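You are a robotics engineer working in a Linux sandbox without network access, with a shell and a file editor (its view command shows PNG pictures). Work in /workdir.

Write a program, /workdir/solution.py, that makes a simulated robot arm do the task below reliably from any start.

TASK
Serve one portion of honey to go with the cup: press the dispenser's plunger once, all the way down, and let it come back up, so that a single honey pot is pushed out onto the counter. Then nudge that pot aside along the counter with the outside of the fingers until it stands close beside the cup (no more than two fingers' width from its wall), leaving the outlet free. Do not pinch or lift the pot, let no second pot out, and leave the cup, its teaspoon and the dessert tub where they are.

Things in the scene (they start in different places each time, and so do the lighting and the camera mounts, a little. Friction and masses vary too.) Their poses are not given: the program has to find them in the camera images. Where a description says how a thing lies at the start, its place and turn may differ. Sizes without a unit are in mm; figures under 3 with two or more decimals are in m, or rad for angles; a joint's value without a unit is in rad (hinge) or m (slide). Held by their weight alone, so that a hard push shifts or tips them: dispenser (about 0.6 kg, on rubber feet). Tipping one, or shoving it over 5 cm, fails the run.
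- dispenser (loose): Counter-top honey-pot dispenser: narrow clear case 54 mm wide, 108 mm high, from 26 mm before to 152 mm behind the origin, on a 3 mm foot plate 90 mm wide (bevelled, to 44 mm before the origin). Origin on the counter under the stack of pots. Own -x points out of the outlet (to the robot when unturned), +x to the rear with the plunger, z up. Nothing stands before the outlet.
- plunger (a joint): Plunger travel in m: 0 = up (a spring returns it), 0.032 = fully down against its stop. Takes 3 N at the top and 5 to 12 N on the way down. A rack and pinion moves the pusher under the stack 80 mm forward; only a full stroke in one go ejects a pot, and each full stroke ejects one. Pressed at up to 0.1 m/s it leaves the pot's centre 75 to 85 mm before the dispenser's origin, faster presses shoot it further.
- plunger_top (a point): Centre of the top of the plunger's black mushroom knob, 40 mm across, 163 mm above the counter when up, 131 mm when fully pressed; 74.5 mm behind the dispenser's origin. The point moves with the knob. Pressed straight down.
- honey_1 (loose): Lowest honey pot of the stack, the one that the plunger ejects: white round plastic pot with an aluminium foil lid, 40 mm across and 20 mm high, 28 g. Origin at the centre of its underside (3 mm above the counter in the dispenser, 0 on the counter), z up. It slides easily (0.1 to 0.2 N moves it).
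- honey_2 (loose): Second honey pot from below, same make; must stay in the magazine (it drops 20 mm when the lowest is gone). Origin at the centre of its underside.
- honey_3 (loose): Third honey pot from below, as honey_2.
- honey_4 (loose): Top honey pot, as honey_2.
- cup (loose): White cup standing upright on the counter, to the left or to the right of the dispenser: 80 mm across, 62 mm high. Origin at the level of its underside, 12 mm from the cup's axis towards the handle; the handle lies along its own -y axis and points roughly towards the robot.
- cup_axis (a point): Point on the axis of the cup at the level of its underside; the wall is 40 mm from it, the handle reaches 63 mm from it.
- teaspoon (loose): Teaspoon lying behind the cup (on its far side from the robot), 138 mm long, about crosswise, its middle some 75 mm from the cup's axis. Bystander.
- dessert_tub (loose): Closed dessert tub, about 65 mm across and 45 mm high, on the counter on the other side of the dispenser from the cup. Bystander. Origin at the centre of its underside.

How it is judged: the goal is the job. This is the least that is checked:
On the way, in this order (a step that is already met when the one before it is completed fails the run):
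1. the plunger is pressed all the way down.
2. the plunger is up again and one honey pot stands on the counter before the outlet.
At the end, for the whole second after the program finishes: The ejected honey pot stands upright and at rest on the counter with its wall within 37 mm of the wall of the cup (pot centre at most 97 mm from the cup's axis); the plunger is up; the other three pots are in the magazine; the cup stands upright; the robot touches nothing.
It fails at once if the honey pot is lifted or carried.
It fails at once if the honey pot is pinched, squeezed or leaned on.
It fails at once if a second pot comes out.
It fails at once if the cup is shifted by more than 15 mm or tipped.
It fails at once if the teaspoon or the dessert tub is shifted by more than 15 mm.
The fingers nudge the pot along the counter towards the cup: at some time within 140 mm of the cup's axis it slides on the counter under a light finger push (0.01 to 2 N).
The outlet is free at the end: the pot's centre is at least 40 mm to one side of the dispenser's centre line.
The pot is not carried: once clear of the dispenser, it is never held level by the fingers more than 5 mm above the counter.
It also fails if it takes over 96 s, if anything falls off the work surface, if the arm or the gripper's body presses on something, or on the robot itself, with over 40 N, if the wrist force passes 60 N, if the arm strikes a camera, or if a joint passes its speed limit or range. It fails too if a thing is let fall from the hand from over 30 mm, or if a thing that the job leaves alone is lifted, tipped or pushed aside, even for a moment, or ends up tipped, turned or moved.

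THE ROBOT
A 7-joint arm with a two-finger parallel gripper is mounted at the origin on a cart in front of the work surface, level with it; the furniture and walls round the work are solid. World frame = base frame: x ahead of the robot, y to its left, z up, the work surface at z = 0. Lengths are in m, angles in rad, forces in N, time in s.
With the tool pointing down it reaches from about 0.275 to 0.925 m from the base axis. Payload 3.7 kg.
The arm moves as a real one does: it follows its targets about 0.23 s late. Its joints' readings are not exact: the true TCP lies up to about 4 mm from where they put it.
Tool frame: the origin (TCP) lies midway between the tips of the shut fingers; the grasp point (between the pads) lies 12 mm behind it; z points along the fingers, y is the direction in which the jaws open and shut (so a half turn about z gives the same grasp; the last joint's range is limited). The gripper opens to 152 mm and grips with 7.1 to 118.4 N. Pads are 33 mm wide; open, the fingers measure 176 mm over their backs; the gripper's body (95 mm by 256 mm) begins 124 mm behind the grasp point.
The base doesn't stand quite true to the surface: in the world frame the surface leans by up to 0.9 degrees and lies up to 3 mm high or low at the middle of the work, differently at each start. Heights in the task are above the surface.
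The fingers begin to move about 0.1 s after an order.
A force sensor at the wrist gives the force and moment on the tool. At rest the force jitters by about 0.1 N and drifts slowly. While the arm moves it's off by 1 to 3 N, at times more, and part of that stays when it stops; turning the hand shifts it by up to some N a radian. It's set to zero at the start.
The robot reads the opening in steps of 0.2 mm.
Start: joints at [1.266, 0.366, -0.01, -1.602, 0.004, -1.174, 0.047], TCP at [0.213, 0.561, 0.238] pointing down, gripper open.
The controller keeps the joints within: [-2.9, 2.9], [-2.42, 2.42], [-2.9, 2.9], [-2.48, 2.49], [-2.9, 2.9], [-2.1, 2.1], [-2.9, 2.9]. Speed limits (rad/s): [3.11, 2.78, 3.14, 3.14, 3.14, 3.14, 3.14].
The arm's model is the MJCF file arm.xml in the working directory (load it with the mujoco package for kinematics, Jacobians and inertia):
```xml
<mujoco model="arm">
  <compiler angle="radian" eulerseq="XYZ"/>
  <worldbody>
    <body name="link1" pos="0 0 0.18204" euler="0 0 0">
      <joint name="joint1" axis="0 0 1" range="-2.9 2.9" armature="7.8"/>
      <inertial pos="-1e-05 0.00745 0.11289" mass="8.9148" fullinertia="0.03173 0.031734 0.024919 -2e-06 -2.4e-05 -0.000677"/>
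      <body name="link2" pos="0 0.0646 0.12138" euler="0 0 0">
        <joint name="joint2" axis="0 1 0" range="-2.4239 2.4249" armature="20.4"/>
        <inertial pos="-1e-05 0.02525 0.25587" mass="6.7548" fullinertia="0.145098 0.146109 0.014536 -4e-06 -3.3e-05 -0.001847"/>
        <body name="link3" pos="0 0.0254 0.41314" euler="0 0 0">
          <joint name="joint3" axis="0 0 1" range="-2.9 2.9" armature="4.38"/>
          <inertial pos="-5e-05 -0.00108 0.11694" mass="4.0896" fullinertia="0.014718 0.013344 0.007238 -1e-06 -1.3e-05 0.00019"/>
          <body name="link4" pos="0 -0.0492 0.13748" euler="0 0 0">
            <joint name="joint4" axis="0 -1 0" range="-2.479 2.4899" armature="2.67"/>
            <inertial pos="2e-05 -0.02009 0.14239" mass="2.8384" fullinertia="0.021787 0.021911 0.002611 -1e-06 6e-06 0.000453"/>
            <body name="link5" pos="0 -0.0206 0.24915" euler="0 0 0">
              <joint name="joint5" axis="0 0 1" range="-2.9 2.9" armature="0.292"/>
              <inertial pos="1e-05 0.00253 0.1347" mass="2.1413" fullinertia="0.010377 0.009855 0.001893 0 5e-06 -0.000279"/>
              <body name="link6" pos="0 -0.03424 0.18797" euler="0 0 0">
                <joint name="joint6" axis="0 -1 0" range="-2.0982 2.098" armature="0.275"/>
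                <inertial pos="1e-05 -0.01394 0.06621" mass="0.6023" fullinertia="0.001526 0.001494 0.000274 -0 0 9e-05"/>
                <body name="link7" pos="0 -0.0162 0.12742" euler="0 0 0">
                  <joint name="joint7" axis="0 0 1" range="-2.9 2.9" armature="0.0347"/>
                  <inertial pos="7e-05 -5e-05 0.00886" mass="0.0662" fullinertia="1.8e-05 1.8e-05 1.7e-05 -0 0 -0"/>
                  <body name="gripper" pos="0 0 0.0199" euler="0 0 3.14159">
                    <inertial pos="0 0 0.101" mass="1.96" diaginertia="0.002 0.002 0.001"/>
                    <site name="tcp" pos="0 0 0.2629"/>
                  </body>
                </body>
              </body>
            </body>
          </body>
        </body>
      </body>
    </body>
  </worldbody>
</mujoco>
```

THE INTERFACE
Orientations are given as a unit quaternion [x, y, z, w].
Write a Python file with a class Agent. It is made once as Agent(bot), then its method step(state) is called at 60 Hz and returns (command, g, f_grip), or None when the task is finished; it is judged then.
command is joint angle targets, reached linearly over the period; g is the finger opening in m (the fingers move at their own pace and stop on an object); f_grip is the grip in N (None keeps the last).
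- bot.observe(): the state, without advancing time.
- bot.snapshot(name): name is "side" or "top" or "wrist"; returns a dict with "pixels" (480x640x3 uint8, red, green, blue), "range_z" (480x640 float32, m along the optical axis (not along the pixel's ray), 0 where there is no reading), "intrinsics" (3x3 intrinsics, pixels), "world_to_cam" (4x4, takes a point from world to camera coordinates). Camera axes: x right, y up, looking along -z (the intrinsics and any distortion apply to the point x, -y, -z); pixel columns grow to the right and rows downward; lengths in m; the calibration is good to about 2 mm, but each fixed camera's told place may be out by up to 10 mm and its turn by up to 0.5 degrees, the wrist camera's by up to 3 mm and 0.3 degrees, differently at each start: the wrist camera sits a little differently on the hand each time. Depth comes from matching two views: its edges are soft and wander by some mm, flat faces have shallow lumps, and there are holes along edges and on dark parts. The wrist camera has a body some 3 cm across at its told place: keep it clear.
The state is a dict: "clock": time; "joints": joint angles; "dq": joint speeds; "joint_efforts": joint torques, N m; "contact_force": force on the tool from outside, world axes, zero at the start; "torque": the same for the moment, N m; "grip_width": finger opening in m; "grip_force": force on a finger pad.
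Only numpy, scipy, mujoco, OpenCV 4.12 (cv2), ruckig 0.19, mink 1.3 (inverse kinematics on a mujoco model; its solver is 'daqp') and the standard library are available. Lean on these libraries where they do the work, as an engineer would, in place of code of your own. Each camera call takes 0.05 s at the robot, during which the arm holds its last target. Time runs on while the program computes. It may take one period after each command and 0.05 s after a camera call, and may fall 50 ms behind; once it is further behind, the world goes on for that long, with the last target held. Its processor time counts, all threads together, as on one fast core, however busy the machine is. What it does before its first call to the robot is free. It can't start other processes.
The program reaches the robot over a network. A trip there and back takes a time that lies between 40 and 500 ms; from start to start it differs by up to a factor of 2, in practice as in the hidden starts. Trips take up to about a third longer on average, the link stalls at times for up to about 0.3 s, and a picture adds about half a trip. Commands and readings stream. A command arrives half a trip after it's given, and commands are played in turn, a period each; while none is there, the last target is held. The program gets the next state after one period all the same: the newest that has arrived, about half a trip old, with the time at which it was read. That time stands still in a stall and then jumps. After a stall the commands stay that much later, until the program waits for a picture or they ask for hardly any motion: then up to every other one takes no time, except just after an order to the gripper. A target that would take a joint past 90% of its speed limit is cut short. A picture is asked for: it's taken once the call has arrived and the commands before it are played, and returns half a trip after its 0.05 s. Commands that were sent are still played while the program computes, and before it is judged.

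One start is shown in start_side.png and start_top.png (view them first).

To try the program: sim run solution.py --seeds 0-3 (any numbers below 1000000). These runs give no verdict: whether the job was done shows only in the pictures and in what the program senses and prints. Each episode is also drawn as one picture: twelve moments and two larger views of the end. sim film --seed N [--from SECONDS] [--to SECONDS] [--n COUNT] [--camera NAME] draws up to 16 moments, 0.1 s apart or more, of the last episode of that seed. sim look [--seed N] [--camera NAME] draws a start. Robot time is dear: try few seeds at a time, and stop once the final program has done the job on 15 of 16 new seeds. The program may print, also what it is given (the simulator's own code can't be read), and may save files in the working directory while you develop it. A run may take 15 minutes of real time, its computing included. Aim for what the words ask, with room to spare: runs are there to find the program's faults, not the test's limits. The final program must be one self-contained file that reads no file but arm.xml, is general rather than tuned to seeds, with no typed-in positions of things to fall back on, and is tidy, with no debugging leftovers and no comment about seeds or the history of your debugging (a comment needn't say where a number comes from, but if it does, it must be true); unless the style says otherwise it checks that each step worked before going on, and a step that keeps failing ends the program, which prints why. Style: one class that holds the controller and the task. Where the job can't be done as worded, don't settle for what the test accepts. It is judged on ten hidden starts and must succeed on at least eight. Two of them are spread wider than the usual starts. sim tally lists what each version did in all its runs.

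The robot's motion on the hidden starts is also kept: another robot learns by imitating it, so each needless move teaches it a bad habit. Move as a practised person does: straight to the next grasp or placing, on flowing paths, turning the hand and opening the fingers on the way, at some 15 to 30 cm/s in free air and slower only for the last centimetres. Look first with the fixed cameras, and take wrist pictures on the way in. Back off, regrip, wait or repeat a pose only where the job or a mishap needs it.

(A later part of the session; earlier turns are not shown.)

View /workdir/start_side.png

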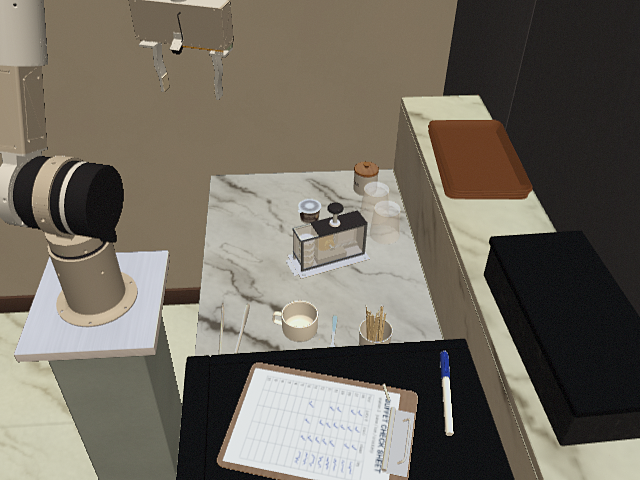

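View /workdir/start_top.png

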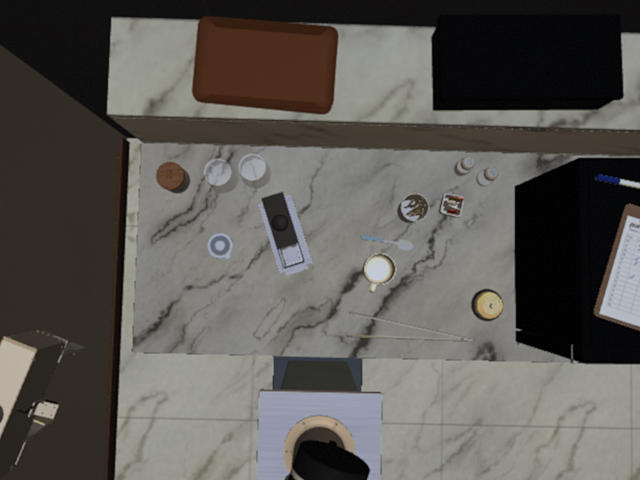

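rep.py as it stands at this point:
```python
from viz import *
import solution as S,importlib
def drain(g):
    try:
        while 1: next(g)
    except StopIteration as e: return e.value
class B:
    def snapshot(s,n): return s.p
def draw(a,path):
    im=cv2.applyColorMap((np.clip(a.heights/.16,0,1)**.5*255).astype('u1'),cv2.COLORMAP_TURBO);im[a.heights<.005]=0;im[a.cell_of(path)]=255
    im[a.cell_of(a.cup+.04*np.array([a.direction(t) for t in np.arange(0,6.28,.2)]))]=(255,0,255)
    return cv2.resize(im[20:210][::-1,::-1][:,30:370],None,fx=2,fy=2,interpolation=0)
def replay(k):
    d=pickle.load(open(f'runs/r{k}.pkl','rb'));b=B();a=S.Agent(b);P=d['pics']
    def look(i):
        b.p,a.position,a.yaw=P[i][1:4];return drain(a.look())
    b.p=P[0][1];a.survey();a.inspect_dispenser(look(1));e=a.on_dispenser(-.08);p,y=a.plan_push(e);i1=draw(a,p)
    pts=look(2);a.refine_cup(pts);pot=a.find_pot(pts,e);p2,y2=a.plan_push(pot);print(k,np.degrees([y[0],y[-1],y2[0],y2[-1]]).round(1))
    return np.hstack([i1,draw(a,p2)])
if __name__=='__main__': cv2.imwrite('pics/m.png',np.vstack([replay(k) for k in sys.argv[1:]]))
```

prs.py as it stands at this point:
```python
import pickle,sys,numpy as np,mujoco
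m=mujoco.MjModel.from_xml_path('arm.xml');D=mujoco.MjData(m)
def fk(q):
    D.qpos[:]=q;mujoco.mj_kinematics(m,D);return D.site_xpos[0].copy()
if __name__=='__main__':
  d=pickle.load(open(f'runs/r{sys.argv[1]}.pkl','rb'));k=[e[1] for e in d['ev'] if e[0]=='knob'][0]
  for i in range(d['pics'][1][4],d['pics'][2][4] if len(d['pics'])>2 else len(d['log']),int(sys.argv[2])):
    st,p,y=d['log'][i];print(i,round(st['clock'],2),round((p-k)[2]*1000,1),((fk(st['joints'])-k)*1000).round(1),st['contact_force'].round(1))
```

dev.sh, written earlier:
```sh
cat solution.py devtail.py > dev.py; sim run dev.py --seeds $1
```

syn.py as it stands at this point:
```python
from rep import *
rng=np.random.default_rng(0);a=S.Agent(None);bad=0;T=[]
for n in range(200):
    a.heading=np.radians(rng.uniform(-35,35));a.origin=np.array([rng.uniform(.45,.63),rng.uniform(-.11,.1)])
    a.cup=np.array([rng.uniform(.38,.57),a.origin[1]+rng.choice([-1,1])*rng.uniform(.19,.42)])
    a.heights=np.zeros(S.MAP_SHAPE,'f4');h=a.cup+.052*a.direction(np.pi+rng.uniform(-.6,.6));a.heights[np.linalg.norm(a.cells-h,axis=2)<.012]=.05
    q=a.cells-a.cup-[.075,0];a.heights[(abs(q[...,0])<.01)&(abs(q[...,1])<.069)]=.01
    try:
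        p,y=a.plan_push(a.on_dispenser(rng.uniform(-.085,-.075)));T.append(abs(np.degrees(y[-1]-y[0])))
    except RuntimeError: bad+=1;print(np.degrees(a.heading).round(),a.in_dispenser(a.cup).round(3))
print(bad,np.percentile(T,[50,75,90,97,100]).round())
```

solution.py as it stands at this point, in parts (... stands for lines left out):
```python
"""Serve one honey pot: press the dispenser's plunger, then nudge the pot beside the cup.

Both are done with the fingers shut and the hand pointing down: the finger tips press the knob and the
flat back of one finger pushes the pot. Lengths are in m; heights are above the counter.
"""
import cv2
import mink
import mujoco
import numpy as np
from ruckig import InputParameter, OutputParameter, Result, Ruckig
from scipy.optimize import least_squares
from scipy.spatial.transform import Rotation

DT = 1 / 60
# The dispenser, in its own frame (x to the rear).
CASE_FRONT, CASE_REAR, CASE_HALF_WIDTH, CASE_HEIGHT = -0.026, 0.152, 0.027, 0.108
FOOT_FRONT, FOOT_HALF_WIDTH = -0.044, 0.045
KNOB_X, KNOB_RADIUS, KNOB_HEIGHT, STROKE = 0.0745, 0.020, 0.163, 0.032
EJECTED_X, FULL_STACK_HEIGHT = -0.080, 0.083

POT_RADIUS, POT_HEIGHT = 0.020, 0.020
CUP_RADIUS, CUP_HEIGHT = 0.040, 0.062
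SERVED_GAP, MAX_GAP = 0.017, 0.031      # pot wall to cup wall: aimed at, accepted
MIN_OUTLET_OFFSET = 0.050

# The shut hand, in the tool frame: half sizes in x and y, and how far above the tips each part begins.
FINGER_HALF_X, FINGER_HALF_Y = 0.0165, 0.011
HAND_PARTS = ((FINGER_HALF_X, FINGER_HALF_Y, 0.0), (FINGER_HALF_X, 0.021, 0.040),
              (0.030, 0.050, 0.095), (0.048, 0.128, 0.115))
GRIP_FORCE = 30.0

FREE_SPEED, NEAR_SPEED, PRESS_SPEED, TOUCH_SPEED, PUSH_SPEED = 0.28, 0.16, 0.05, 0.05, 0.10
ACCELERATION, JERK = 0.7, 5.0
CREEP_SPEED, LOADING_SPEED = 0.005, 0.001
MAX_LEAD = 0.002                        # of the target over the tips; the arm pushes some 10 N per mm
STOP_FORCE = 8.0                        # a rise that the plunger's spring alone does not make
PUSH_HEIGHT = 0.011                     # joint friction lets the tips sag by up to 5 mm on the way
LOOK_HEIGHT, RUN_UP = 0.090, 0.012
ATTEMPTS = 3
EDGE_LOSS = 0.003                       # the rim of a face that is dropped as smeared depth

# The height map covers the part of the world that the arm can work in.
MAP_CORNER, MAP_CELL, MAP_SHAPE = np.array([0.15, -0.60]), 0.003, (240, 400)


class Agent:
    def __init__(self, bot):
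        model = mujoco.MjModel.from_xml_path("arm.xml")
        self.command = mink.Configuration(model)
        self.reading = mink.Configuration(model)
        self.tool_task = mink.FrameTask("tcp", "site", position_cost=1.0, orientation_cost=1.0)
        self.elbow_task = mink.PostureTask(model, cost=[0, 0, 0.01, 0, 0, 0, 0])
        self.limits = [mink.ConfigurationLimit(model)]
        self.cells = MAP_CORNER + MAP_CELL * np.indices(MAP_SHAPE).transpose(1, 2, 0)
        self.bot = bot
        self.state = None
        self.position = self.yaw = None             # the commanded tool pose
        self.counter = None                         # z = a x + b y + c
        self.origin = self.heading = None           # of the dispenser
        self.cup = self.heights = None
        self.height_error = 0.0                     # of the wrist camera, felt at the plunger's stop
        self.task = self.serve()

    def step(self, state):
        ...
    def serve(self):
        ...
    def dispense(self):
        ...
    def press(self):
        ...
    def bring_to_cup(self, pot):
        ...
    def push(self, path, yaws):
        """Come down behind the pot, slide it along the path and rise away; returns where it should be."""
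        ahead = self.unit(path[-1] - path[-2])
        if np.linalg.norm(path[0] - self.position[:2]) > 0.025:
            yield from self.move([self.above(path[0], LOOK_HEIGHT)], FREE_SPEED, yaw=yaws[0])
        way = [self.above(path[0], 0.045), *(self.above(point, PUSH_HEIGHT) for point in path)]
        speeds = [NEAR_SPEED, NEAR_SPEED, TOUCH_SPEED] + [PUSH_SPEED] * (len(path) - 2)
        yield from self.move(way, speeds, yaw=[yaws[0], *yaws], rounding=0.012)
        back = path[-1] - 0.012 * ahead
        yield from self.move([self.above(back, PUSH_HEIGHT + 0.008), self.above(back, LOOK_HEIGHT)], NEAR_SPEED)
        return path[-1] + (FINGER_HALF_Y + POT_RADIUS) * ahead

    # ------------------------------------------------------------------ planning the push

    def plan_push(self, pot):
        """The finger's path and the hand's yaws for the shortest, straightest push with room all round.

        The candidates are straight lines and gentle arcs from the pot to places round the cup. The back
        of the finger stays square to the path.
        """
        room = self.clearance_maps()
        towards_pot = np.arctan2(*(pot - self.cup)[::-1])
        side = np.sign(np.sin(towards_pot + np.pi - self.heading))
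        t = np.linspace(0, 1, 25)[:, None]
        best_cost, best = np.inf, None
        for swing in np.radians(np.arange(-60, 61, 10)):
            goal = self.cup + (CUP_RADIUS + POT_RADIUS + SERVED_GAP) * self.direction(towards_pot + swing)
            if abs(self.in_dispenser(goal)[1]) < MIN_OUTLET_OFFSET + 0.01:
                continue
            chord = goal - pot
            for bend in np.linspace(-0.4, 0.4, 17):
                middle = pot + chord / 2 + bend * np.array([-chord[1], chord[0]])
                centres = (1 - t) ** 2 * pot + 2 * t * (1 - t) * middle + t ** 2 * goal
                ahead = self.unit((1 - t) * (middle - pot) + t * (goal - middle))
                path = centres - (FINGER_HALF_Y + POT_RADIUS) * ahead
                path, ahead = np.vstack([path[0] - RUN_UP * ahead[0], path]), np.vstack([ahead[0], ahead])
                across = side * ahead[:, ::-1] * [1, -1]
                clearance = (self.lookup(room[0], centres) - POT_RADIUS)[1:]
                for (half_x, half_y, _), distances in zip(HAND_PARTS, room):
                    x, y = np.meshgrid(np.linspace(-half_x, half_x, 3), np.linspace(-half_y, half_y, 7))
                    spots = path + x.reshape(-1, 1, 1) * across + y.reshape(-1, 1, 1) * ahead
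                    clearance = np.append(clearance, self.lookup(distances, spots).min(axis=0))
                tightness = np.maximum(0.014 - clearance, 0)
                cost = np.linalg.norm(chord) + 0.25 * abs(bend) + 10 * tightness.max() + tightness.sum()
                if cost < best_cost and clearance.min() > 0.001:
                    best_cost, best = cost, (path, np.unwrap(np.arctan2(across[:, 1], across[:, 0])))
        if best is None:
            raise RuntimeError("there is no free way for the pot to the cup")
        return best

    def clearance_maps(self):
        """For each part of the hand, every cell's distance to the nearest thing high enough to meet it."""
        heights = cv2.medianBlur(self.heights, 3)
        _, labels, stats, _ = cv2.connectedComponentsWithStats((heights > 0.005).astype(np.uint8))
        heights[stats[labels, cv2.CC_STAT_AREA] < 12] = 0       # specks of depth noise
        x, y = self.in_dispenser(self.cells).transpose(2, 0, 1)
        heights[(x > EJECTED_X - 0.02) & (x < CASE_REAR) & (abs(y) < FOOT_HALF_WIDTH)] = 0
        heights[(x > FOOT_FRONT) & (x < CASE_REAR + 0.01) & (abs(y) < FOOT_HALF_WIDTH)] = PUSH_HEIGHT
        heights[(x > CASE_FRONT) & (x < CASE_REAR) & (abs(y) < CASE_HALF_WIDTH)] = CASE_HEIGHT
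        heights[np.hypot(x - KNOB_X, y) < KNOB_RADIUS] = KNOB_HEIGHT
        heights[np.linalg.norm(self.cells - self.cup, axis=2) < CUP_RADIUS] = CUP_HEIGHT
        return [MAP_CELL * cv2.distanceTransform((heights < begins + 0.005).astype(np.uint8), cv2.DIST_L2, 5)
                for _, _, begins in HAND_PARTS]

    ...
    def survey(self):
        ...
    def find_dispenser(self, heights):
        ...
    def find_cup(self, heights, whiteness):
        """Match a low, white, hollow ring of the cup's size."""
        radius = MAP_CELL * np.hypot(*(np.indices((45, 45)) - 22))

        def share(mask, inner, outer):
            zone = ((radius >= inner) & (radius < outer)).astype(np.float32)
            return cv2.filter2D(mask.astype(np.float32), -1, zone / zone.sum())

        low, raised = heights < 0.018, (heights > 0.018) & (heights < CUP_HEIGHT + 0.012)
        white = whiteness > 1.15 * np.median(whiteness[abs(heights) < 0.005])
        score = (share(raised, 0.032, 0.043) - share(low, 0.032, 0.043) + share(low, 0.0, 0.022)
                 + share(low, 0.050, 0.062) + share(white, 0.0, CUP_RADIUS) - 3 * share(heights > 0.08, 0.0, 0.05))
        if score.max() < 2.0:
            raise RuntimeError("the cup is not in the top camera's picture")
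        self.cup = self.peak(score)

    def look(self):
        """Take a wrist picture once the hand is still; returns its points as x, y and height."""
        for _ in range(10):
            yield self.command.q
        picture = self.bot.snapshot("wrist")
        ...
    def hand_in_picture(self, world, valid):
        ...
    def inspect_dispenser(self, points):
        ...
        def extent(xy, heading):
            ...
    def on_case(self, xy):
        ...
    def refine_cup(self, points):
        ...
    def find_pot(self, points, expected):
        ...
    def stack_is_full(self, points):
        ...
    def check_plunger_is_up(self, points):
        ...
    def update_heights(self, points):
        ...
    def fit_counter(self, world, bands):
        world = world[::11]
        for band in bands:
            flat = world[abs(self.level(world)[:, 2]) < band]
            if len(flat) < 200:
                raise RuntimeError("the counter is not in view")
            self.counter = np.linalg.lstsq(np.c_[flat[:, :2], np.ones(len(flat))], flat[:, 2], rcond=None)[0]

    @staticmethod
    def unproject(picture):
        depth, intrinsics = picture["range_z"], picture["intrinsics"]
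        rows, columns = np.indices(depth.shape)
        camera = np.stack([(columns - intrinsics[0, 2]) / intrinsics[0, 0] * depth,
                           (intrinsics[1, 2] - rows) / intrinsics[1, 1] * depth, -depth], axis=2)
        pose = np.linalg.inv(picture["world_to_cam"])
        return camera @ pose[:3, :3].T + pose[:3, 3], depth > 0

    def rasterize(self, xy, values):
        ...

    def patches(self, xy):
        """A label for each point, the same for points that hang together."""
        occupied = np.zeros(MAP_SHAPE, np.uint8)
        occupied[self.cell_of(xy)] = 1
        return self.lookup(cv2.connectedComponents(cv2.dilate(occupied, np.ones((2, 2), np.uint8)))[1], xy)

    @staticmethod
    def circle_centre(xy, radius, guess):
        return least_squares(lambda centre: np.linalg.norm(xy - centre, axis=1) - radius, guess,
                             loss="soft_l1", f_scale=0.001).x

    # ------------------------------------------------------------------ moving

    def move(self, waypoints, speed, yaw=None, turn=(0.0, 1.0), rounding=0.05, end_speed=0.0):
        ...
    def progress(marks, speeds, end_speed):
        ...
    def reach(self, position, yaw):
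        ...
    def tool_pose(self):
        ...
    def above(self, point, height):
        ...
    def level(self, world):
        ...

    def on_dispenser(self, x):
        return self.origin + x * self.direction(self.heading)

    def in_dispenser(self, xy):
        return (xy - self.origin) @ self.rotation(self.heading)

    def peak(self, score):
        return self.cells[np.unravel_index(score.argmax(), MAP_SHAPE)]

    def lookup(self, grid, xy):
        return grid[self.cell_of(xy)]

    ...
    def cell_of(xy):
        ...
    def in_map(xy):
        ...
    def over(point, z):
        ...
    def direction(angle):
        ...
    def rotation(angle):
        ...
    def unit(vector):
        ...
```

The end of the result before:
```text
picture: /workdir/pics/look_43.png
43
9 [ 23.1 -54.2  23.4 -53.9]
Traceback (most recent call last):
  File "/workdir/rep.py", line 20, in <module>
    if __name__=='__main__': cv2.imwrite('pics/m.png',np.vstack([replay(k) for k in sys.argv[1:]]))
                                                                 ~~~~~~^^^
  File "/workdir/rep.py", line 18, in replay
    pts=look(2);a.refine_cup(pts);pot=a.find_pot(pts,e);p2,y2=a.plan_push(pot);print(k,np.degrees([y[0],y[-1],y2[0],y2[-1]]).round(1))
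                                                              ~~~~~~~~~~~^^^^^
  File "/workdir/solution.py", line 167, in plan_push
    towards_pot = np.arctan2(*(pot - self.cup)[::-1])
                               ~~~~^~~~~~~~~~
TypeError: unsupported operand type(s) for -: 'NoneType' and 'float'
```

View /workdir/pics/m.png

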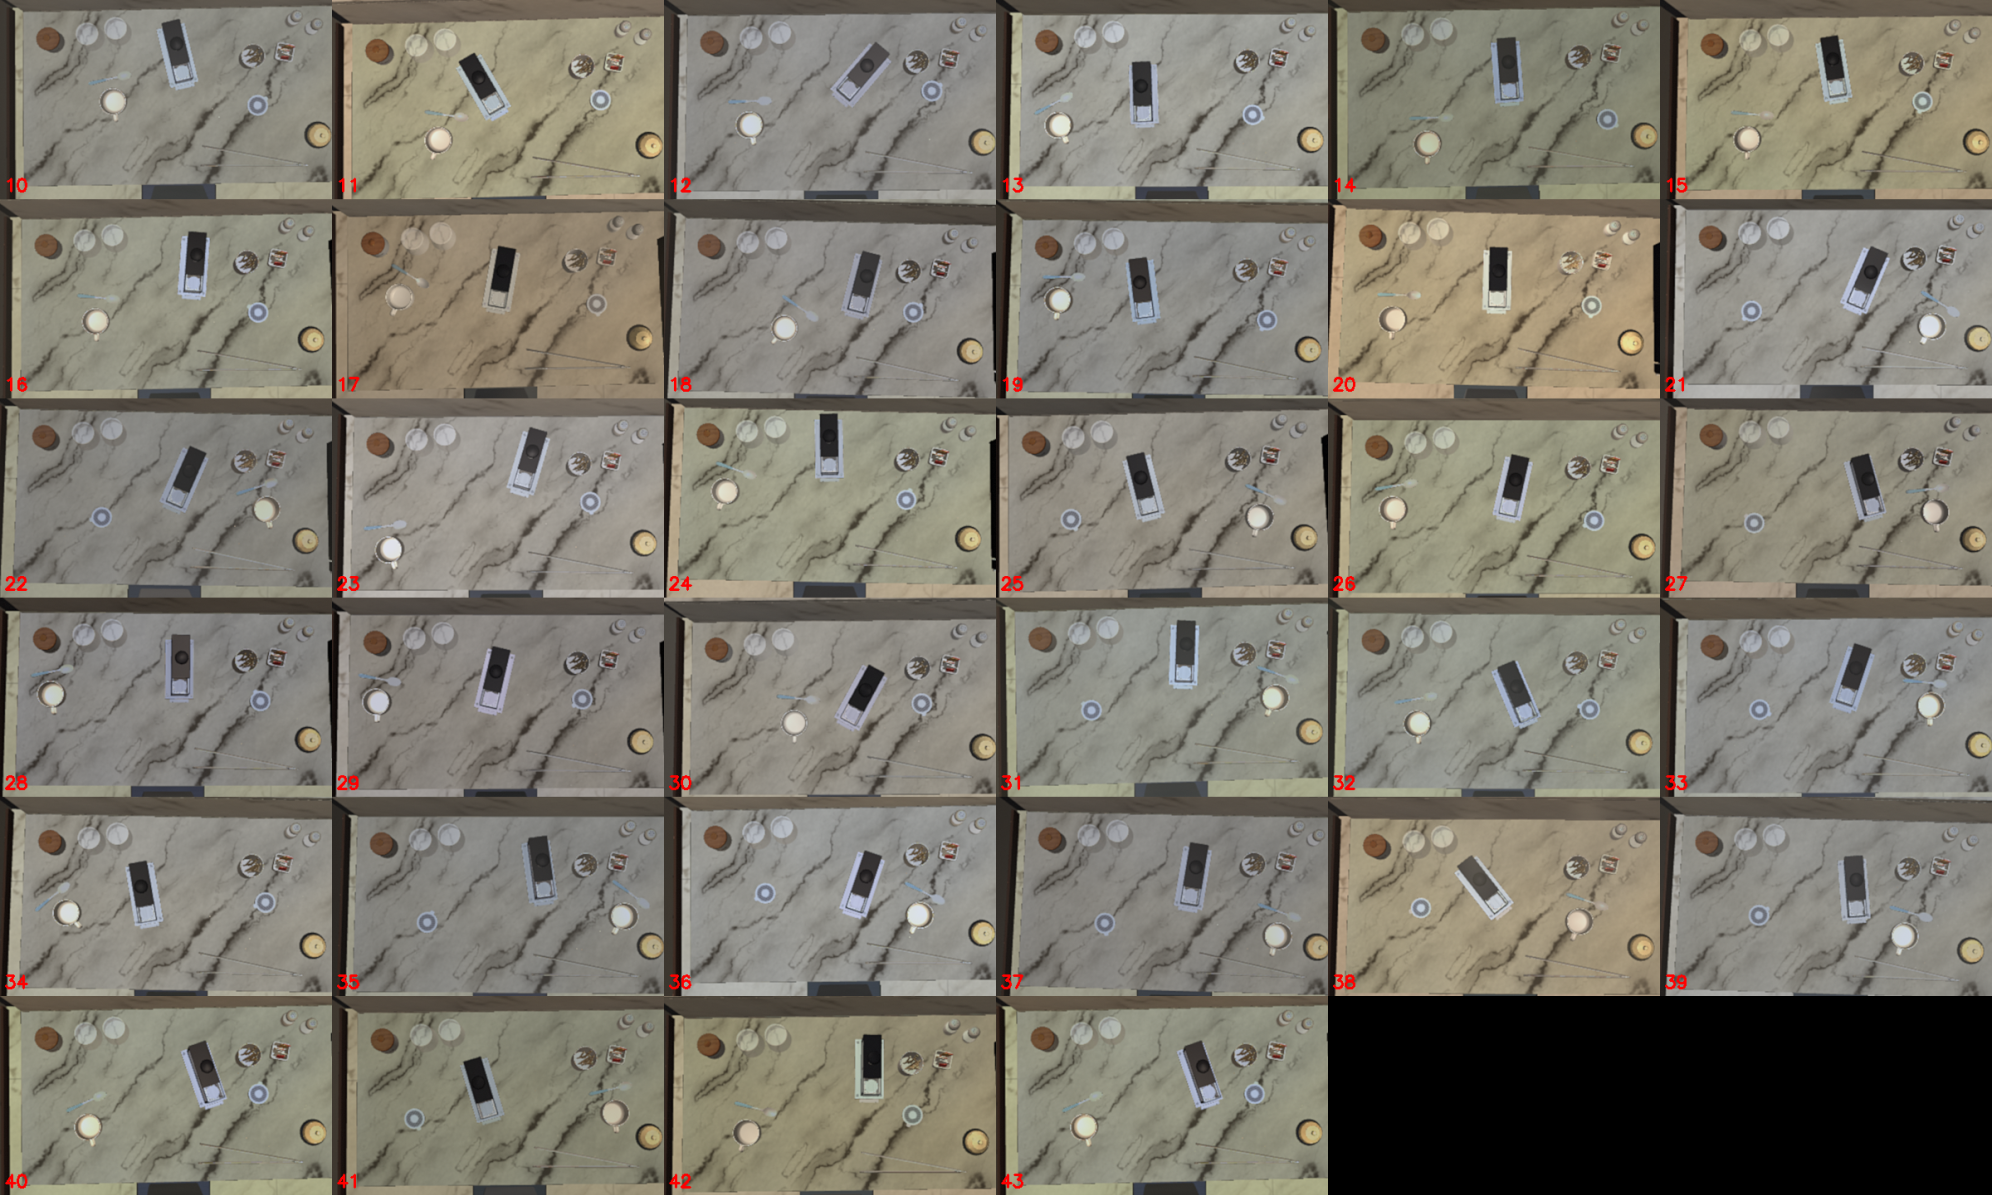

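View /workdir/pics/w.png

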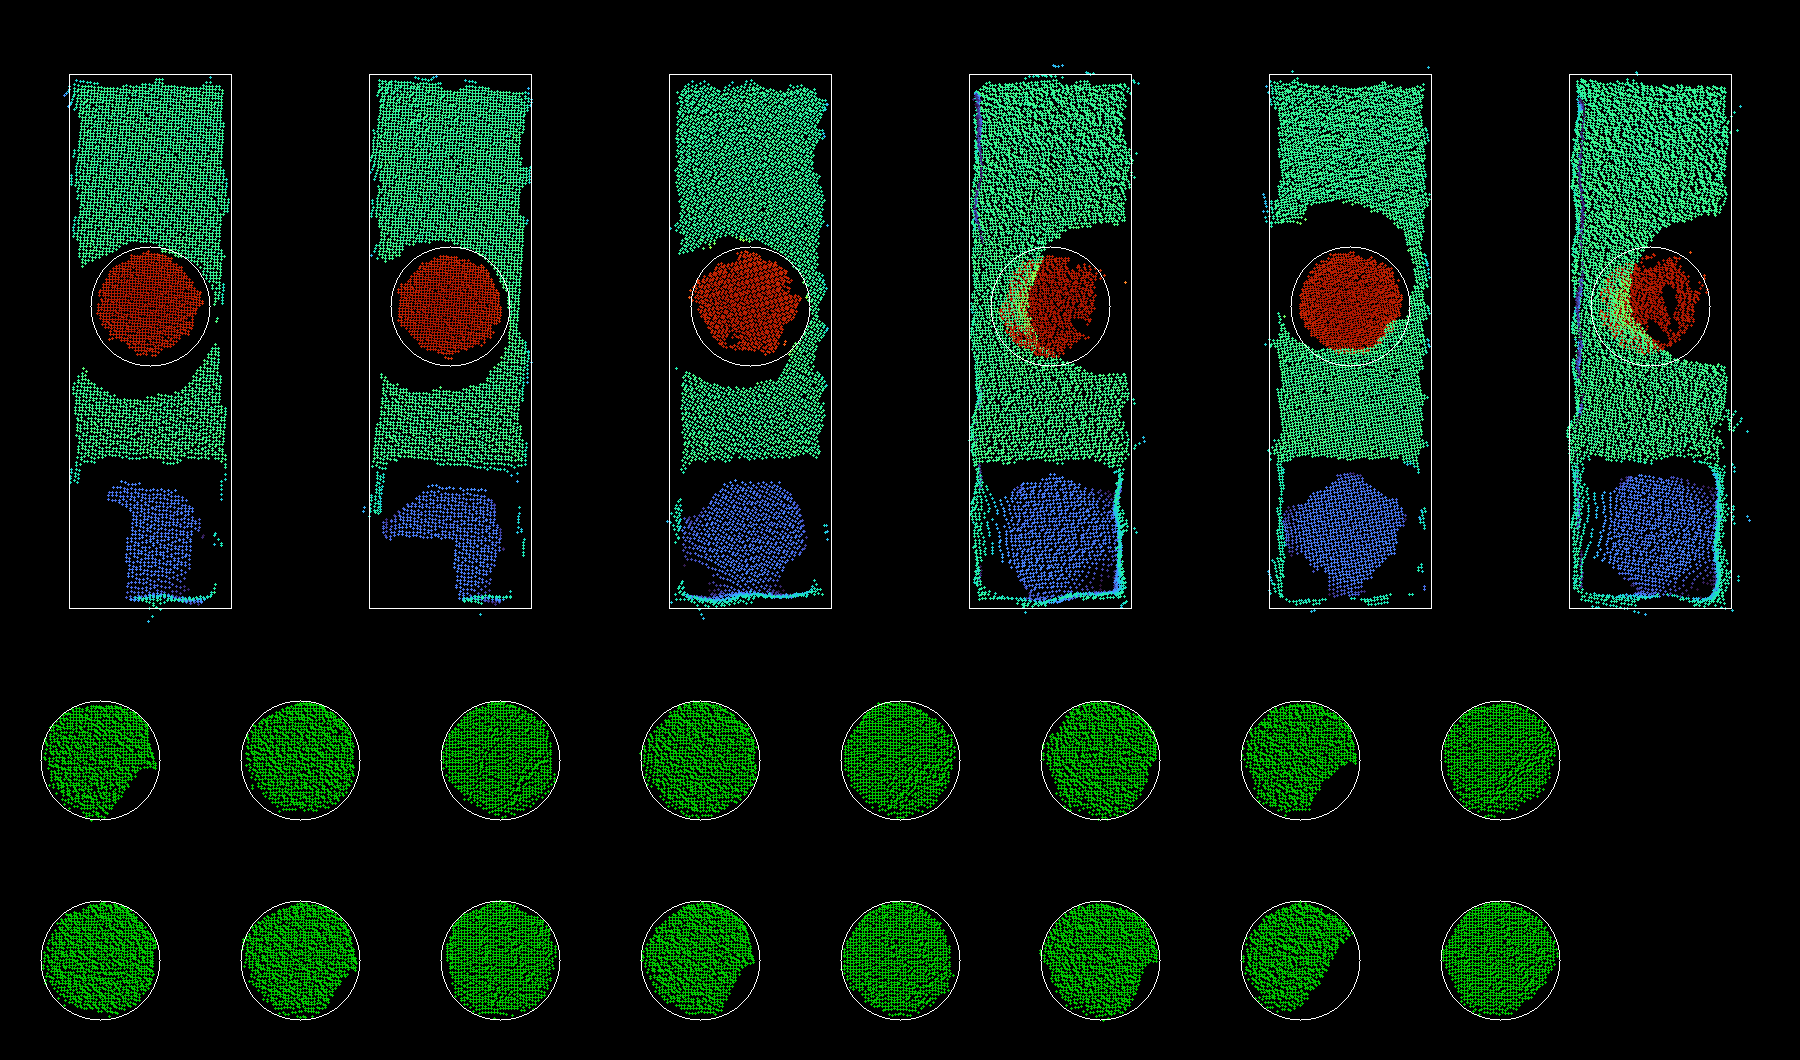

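```bash
cd /workdir; cat > hd.py <<'E'
from rep import *
cols=[]
for k in (1,2,3,4,5,6,8,9):
    d=pickle.load(open(f'runs/r{k}.pkl','rb'));b=B();a=S.Agent(b);P=d['pics']
    def crop():
        im=cv2.applyColorMap((np.clip(a.heights/.08,0,1)*255).astype('u1'),cv2.COLORMAP_TURBO);im[a.heights<.005]=0;i,j=a.cell_of(a.cup)
        return cv2.circle(cv2.resize(im[i-27:i+28,j-27:j+28][::-1,::-1],None,fx=4,fy=4,interpolation=0),(110,110),53,(255,255,255))
    b.p=P[0][1];a.survey();c=[crop()]
    b.p,a.position,a.yaw=P[1][1:4];a.inspect_dispenser(drain(a.look()));c.append(crop())
    b.p,a.position,a.yaw=P[2][1:4];a.update_heights(drain(a.look()));c.append(crop())
    b.p,a.position,a.yaw=P[-1][1:4];a.update_heights(drain(a.look()));c.append(crop())
    cols.append(np.vstack(c))
cv2.imwrite('pics/m.png',np.hstack(cols))
E
python hd.py
```

View /workdir/pics/m.png

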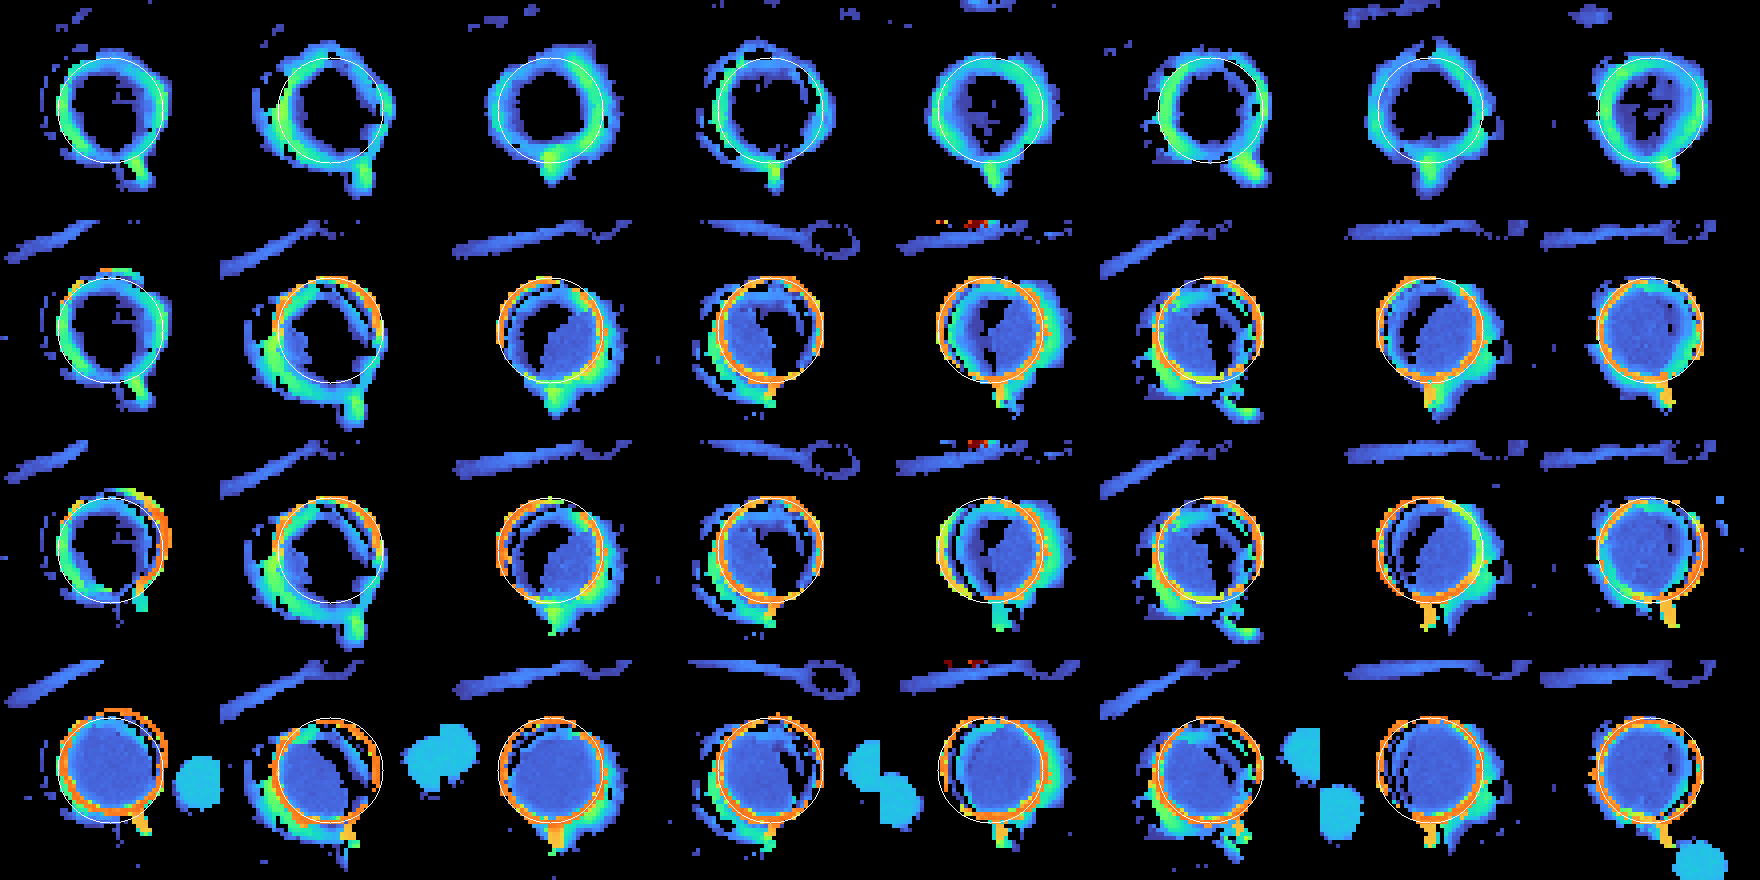

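```bash
cd /workdir; python - <<'E'
s=open('solution.py').read()
def rep(a,b):
    global s
    assert a in s,a; s=s.replace(a,b)
def between(a,b,new):
    global s
    i=s.index(a);j=s.index(b,i);s=s[:i]+new+s[j:]
between('    def plan_push(','    def clearance_maps','''    def plan_push(self, pot):
        """The finger's path and the hand's yaws for the shortest, straightest push with room all round."""
        room = self.clearance_maps()
        side = np.sign(self.in_dispenser(self.cup)[1])
        best_cost, best = np.inf, None
        for effort, centres, ahead in sorted(self.ways_to_cup(pot), key=lambda way: way[0]):
            if effort > best_cost:
                break
            # The back of the finger stays square to the pot's way, and starts a little behind the pot.
            path = centres - (FINGER_HALF_Y + POT_RADIUS) * ahead
            path, ahead = np.vstack([path[0] - RUN_UP * ahead[0], path]), np.vstack([ahead[0], ahead])
            across = side * ahead[:, ::-1] * [1, -1]
            clearance = self.lookup(room[0], centres[1:]) - POT_RADIUS
            for (half_x, half_y, _), distances in zip(HAND_PARTS, room):
                spots = path + half_x * PART_SPOTS[0] * across + half_y * PART_SPOTS[1] * ahead
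                clearance = np.append(clearance, self.lookup(distances, spots).min(axis=0))
            tightness = np.maximum(WANTED_CLEARANCE - clearance, 0)
            cost = effort + 10 * tightness.max() + tightness.sum()
            if cost < best_cost and clearance.min() > 0.001:
                best_cost, best = cost, (path, np.unwrap(np.arctan2(across[:, 1], across[:, 0])))
        if best is None:
            raise RuntimeError("there is no free way for the pot to the cup")
        return best

    def ways_to_cup(self, pot):
        """Straight lines and arcs from the pot to places round the cup: effort, points and directions."""
        towards_pot = np.arctan2(*(pot - self.cup)[::-1])
        t = np.linspace(0, 1, 25)[:, None]
        shapes = [(0.5, 0.0), *product((0.25, 0.45, 0.7), np.radians(np.r_[-70:0:7, 7:71:7]))]
        for swing in np.radians(np.arange(-80, 81, 10)):
            goal = self.cup + (CUP_RADIUS + POT_RADIUS + SERVED_GAP) * self.direction(towards_pot + swing)
            if abs(self.in_dispenser(goal)[1]) < MIN_OUTLET_OFFSET + 0.01:
                continue
            for share, angle in shapes:
                first = share * self.rotation(angle) @ (goal - pot)
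                second = goal - pot - first
                tangents = (1 - t) * first + t * second
                rates = np.hypot(*tangents.T)
                cross = abs(first[0] * second[1] - first[1] * second[0])
                turn = np.arctan2(cross, first @ second)
                if turn < MAX_TURN and 2 * rates.min() ** 3 > MIN_TURN_RADIUS * cross:
                    yield 2 * rates.mean() + 0.08 * turn, pot + t * (first + tangents), tangents / rates[:, None]

''')
rep("import cv2\n","from itertools import product\n\nimport cv2\n")
rep("CUP_RADIUS, CUP_HEIGHT = 0.040, 0.062","CUP_RADIUS, CUP_HEIGHT, HANDLE_REACH = 0.040, 0.062, 0.063")
rep("GRIP_FORCE = 30.0\n","PART_SPOTS = np.mgrid[-1:1:3j, -1:1:9j].reshape(2, -1, 1, 1)    # where a part is checked for room\nGRIP_FORCE = 30.0\n")
rep("ATTEMPTS = 3\n","WANTED_CLEARANCE = 0.014\nMAX_TURN, MIN_TURN_RADIUS, MAX_TURN_RATE = 1.6, 0.05, 1.2       # of a push; rad, m, rad/s\nATTEMPTS = 3\n")
rep("self.cup = self.heights = None","self.cup = self.handle_bearing = self.heights = None")
rep('''        heights[np.linalg.norm(self.cells - self.cup, axis=2) < CUP_RADIUS] = CUP_HEIGHT
''','''        x, y = ((self.cells - self.cup) @ self.rotation(self.handle_bearing)).transpose(2, 0, 1)
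        heights[np.hypot(x, y) < CUP_RADIUS + 0.015] = 0
        heights[(np.hypot(x, y) < CUP_RADIUS) | ((x > 0) & (x < HANDLE_REACH) & (abs(y) < 0.010))] = CUP_HEIGHT
''')
rep('''        self.cup = self.peak(score)
''','''        self.cup = self.peak(score)
        # The handle is the highest thing just outside the ring, on the robot's side.
        spoke = np.mgrid[0.048:HANDLE_REACH:6j, -0.004:0.004:3j].reshape(2, -1).T
        known = np.nan_to_num(heights)
        self.handle_bearing = max(np.radians(np.arange(115, 246, 3)),
                                  key=lambda b: self.lookup(known, self.cup + spoke @ self.rotation(b).T).mean())
''')
rep('''        speeds = [NEAR_SPEED, NEAR_SPEED, TOUCH_SPEED] + [PUSH_SPEED] * (len(path) - 2)
''','''        curvature = np.max(abs(np.diff(yaws)) / np.linalg.norm(np.diff(path, axis=0), axis=1))
        speed = MAX_TURN_RATE / max(curvature, MAX_TURN_RATE / PUSH_SPEED)
        speeds = [NEAR_SPEED, NEAR_SPEED, TOUCH_SPEED] + [speed] * (len(path) - 2)
''')
rep('''        ahead = self.unit(path[-1] - path[-2])
''','')
rep('''        back = path[-1] - 0.012 * ahead
''','''        ahead = self.pushing_side() * self.direction(yaws[-1] + np.pi / 2)
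        back = path[-1] - 0.015 * ahead
''')
rep("        side = np.sign(self.in_dispenser(self.cup)[1])\n","")
rep("across = side * ahead","across = self.pushing_side() * ahead")
rep('''    def peak(self''','''    def pushing_side(self):
        """+1 if the cup is to the dispenser's left, -1 if it is to its right."""
        return np.sign(self.in_dispenser(self.cup)[1])

    def peak(self''')
i=s.index('\n    @staticmethod\n    def unit');s=s[:i]
open('solution.py','w').write(s)
s=open('syn.py').read()
s=s.replace("a.heights=np.zeros(S.MAP_SHAPE,'f4');h=a.cup+.052*a.direction(np.pi+rng.uniform(-.6,.6));a.heights[np.linalg.norm(a.cells-h,axis=2)<.012]=.05","a.heights=np.zeros(S.MAP_SHAPE,'f4');a.handle_bearing=np.pi+rng.uniform(-.6,.6)").replace("-35,35","-42,42").replace("(.19,.42)","(.16,.45)").replace("range(200)","range(300)")
open('syn.py','w').write(s)
E
time python syn.py; python rep.py 9 3 4;  cat >> hd.py <<'E'
for k in (1,2,3,4,5,6,8,9):
    d=pickle.load(open(f'runs/r{k}.pkl','rb'));b=B();a=S.Agent(b);b.p=d['pics'][0][1];a.survey();print(np.degrees(a.handle_bearing)-180,end=' ')
E
cp pics/m.png pics/w.png; python hd.py
```

View /workdir/pics/w.png

```text
35.0 [-0.254 -0.045]
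27.0 [-0.188 -0.09 ]
-28.0 [-0.295  0.089]
-41.0 [-0.353  0.114]
-26.0 [-0.301  0.057]
33.0 [-0.222 -0.063]
-40.0 [-0.28   0.083]
7 [19. 47. 69. 86. 90.]
9 [ 32.2 -54.2  32.5 -53.9]
3 [-15.4 -24.7 -15.6 -24.9]
4 [1.1 1.1 1.3 1.3]
25.0 25.0 1.0 4.0 7.0 34.0 1.0 19.0 

real	0m19.914s
user	0m20.173s
sys	0m0.428s
```

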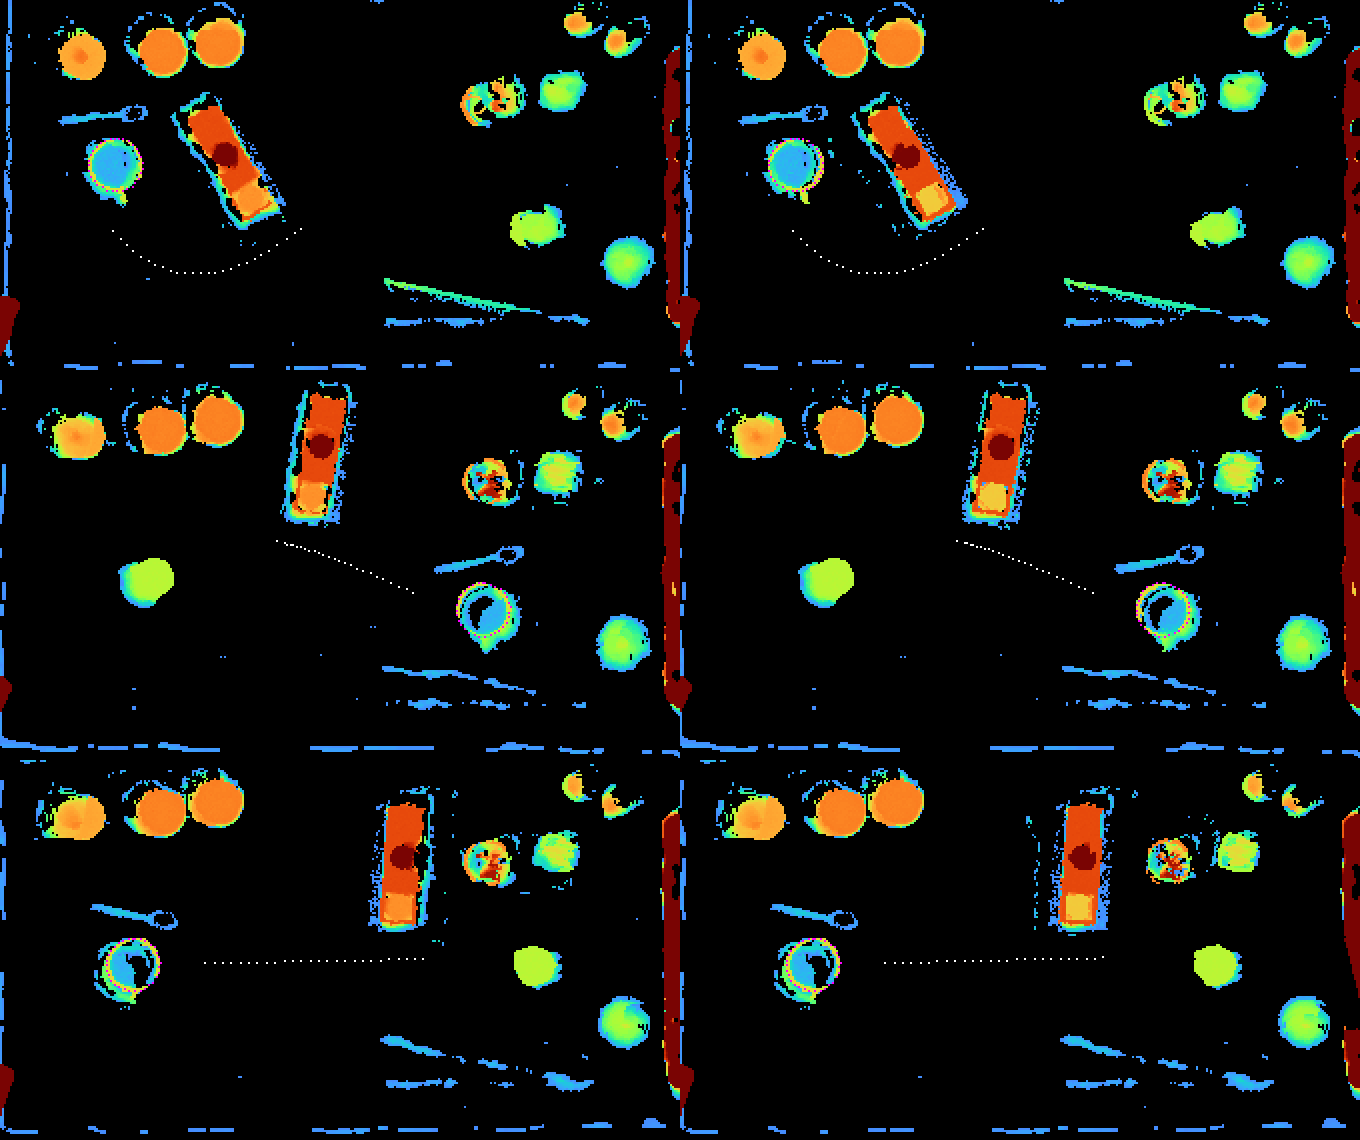

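```bash
cd /workdir; for s in 8 12 30 36 35; do sh dev.sh $s; done 2>&1 | grep -v "^1 run\|printed"
```

```text
seed 8: ran (17.07 s, 0.64 s of it while the program computed)
  peaks (forces smoothed over 0.04 s; joint_speed as a share of its limit): {'wrist_N': 23.56, 'joint_speed': 0.47}
    cup moved [ 4.7 -0.2]
    disp [0.481 0.132] 30.5 shift [ 0.003 -0.004] cup [0.531 0.335] [0.146 0.15 ]
    yaws [ 41.  -48.8]
    herr -1.8 stack 0.064 knob 3691 0.163
    cup moved [0. 0.]
    pot [-0.0799 -0.0009] err [ 0.1 -0.9]
    yaws [ 32.6 -53.7]
    cup moved [-2.8  2.2]
    pot [0.089  0.2199] err [-3.7 14.4]
    Served: the pot stands 27 mm from the cup.
    dump 10
seed 8 drawn, picture: /workdir/pics/film_14_8.png
seed 12: ran (20.14 s, 0.45 s of it while the program computed)
  peaks (forces smoothed over 0.04 s; joint_speed as a share of its limit): {'wrist_N': 24.67, 'joint_speed': 0.28}
    cup moved [ 5.3 13.1]
    disp [0.463 0.152] -14.0 shift [-0.001 -0.008] cup [ 0.418 -0.292] [ 0.064 -0.441]
    yaws [-15.   12.7]
    herr -5.0 stack 0.064 knob 3217 0.163
    cup moved [0. 0.]
    pot [-0.0775  0.0011] err [2.5 1.1]
    yaws [-15.3  12.4]
    cup moved [ 2.2 -4.8]
    pot [ 0.0505 -0.3645] err [-3.1  0.4]
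    Served: the pot stands 23 mm from the cup.
    dump 11
seed 12 drawn, picture: /workdir/pics/film_15_12.png
seed 30: ran (15.62 s, 0.45 s of it while the program computed)
  peaks (forces smoothed over 0.04 s; joint_speed as a share of its limit): {'wrist_N': 21.46, 'joint_speed': 0.21}
    cup moved [ 4.  11.9]
    disp [ 0.484 -0.102] 14.5 shift [0.004 0.005] cup [ 0.468 -0.297] [-0.064 -0.184]
    yaws [12.4 12.4]
    herr 1.1 stack 0.064 knob 3082 0.164
    cup moved [-1.4 -0.7]
    pot [-0.0787 -0.0038] err [ 1.3 -3.8]
    yaws [11.4 11.4]
    cup moved [ 0.3 -1. ]
    pot [-0.0826 -0.1083] err [1.9 1.8]
    Served: the pot stands 19 mm from the cup.
    dump 12
seed 30 drawn, picture: /workdir/pics/film_16_30.png
seed 36: ran (16.85 s, 0.47 s of it while the program computed)
  peaks (forces smoothed over 0.04 s; joint_speed as a share of its limit): {'wrist_N': 26.2, 'joint_speed': 0.31}
    cup moved [2.9 7.4]
    disp [ 0.542 -0.02 ] -19.5 shift [0.004 0.001] cup [ 0.509 -0.273] [ 0.053 -0.25 ]
    yaws [-22.6  13.9]
    herr 2.3 stack 0.064 knob 3266 0.164
    cup moved [-1.3  0.3]
    pot [-0.0811 -0.0015] err [-1.1 -1.5]
    yaws [-19.6  16.9]
    cup moved [ 1.3 -2.1]
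    pot [-0.0098 -0.2009] err [-4.1 -2. ]
    Served: the pot stands 21 mm from the cup.
    dump 13
seed 36 drawn, picture: /workdir/pics/film_17_36.png
seed 35: ran (16.65 s, 0.47 s of it while the program computed)
  peaks (forces smoothed over 0.04 s; joint_speed as a share of its limit): {'wrist_N': 35.24, 'joint_speed': 0.4}
    cup moved [ 6.1 -9.4]
    disp [ 0.478 -0.069] 23.0 shift [-0.001  0.002] cup [0.443 0.255] [0.095 0.312]
    yaws [29.3 -7.3]
    herr 3.6 stack 0.064 knob 2978 0.164
    cup moved [0. 0.]
    pot [-0.0788 -0.001 ] err [ 1.2 -1. ]
    yaws [ 24.4 -12.1]
    cup moved [-1.   0.8]
    pot [0.0162 0.2867] err [-6.4  2.4]
    Served: the pot stands 22 mm from the cup.
    dump 14
seed 35 drawn, picture: /workdir/pics/film_18_35.png
```

```bash
cd /workdir; cat > he.py <<'E'
from rep import *
from prs import fk
for k in (1,2,3,4,5,6,7,10,11,12,13,14):
    d=pickle.load(open(f'runs/r{k}.pkl','rb'));b=B();a=S.Agent(b);P=d['pics']
    b.p=P[0][1];a.survey();b.p,a.position,a.yaw=P[1][1:4];p=drain(a.look());a.inspect_dispenser(p)
    l=a.in_dispenser(p[:,:2]);lid=p[(abs(l[:,1])<.02)&(l[:,0]>.03)&(l[:,0]<.14)&(abs(p[:,2]-.108)<.006),2]
    z=min(fk(x[0]['joints'])[2] for x in d['log'][P[1][4]:P[2][4]-50]);h=z-a.above(a.on_dispenser(.0745),.131)[2]
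    W,ok=cloud(P[1][1]);T=np.linalg.inv(P[1][1]['world_to_cam']);Q=W[ok]-a.position
    f=Q[(abs(Q[:,1])<.009)&(abs(Q[:,0])<.03)&(Q[:,2]>.01)&(Q[:,2]<.04)];bd=Q[(abs(Q[:,1])<.05)&(Q[:,2]>.14)&(Q[:,2]<.18)]
    edge=(P[1][1]['range_z'][300:400,450:600]<.16)&(P[1][1]['range_z'][300:400,450:600]>0)
    print(k,'herr %.1f lid %.1f fingerx %.1f body %.1f camz %.1f'%(h*1e3,(np.median(lid)-.108)*1e3,np.median(f[:,0])*1e3,np.median(bd[:,0])*1e3,(T[2,3]-a.position[2])*1e3),a.origin.round(2))
E
python he.py
```

```text
1 herr 1.0 lid 0.5 fingerx 10.7 body 25.6 camz 242.8 [0.59 0.05]
2 herr 0.9 lid 0.3 fingerx 11.0 body 25.6 camz 242.6 [ 0.58 -0.02]
3 herr 3.6 lid 0.7 fingerx 11.6 body 25.8 camz 244.0 [0.6  0.04]
4 herr 1.9 lid 1.0 fingerx 9.5 body 24.4 camz 243.7 [ 0.56 -0.09]
5 herr -0.3 lid 0.1 fingerx 14.9 body 29.0 camz 243.4 [0.5  0.05]
6 herr -0.1 lid 0.8 fingerx 9.1 body 23.7 camz 243.9 [ 0.56 -0.07]
7 herr -2.1 lid 0.0 fingerx 9.4 body 23.8 camz 243.6 [0.48 0.13]
10 herr -2.1 lid 0.0 fingerx 9.6 body 23.8 camz 243.6 [0.48 0.13]
11 herr -5.3 lid -0.4 fingerx 12.8 body 27.1 camz 243.3 [0.46 0.15]
12 herr 0.9 lid 0.4 fingerx 11.4 body 25.3 camz 243.1 [ 0.48 -0.1 ]
13 herr 2.0 lid 0.5 fingerx 11.5 body 25.8 camz 243.6 [ 0.54 -0.02]
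14 herr 3.2 lid 0.5 fingerx 11.8 body 26.3 camz 242.8 [ 0.48 -0.07]
```

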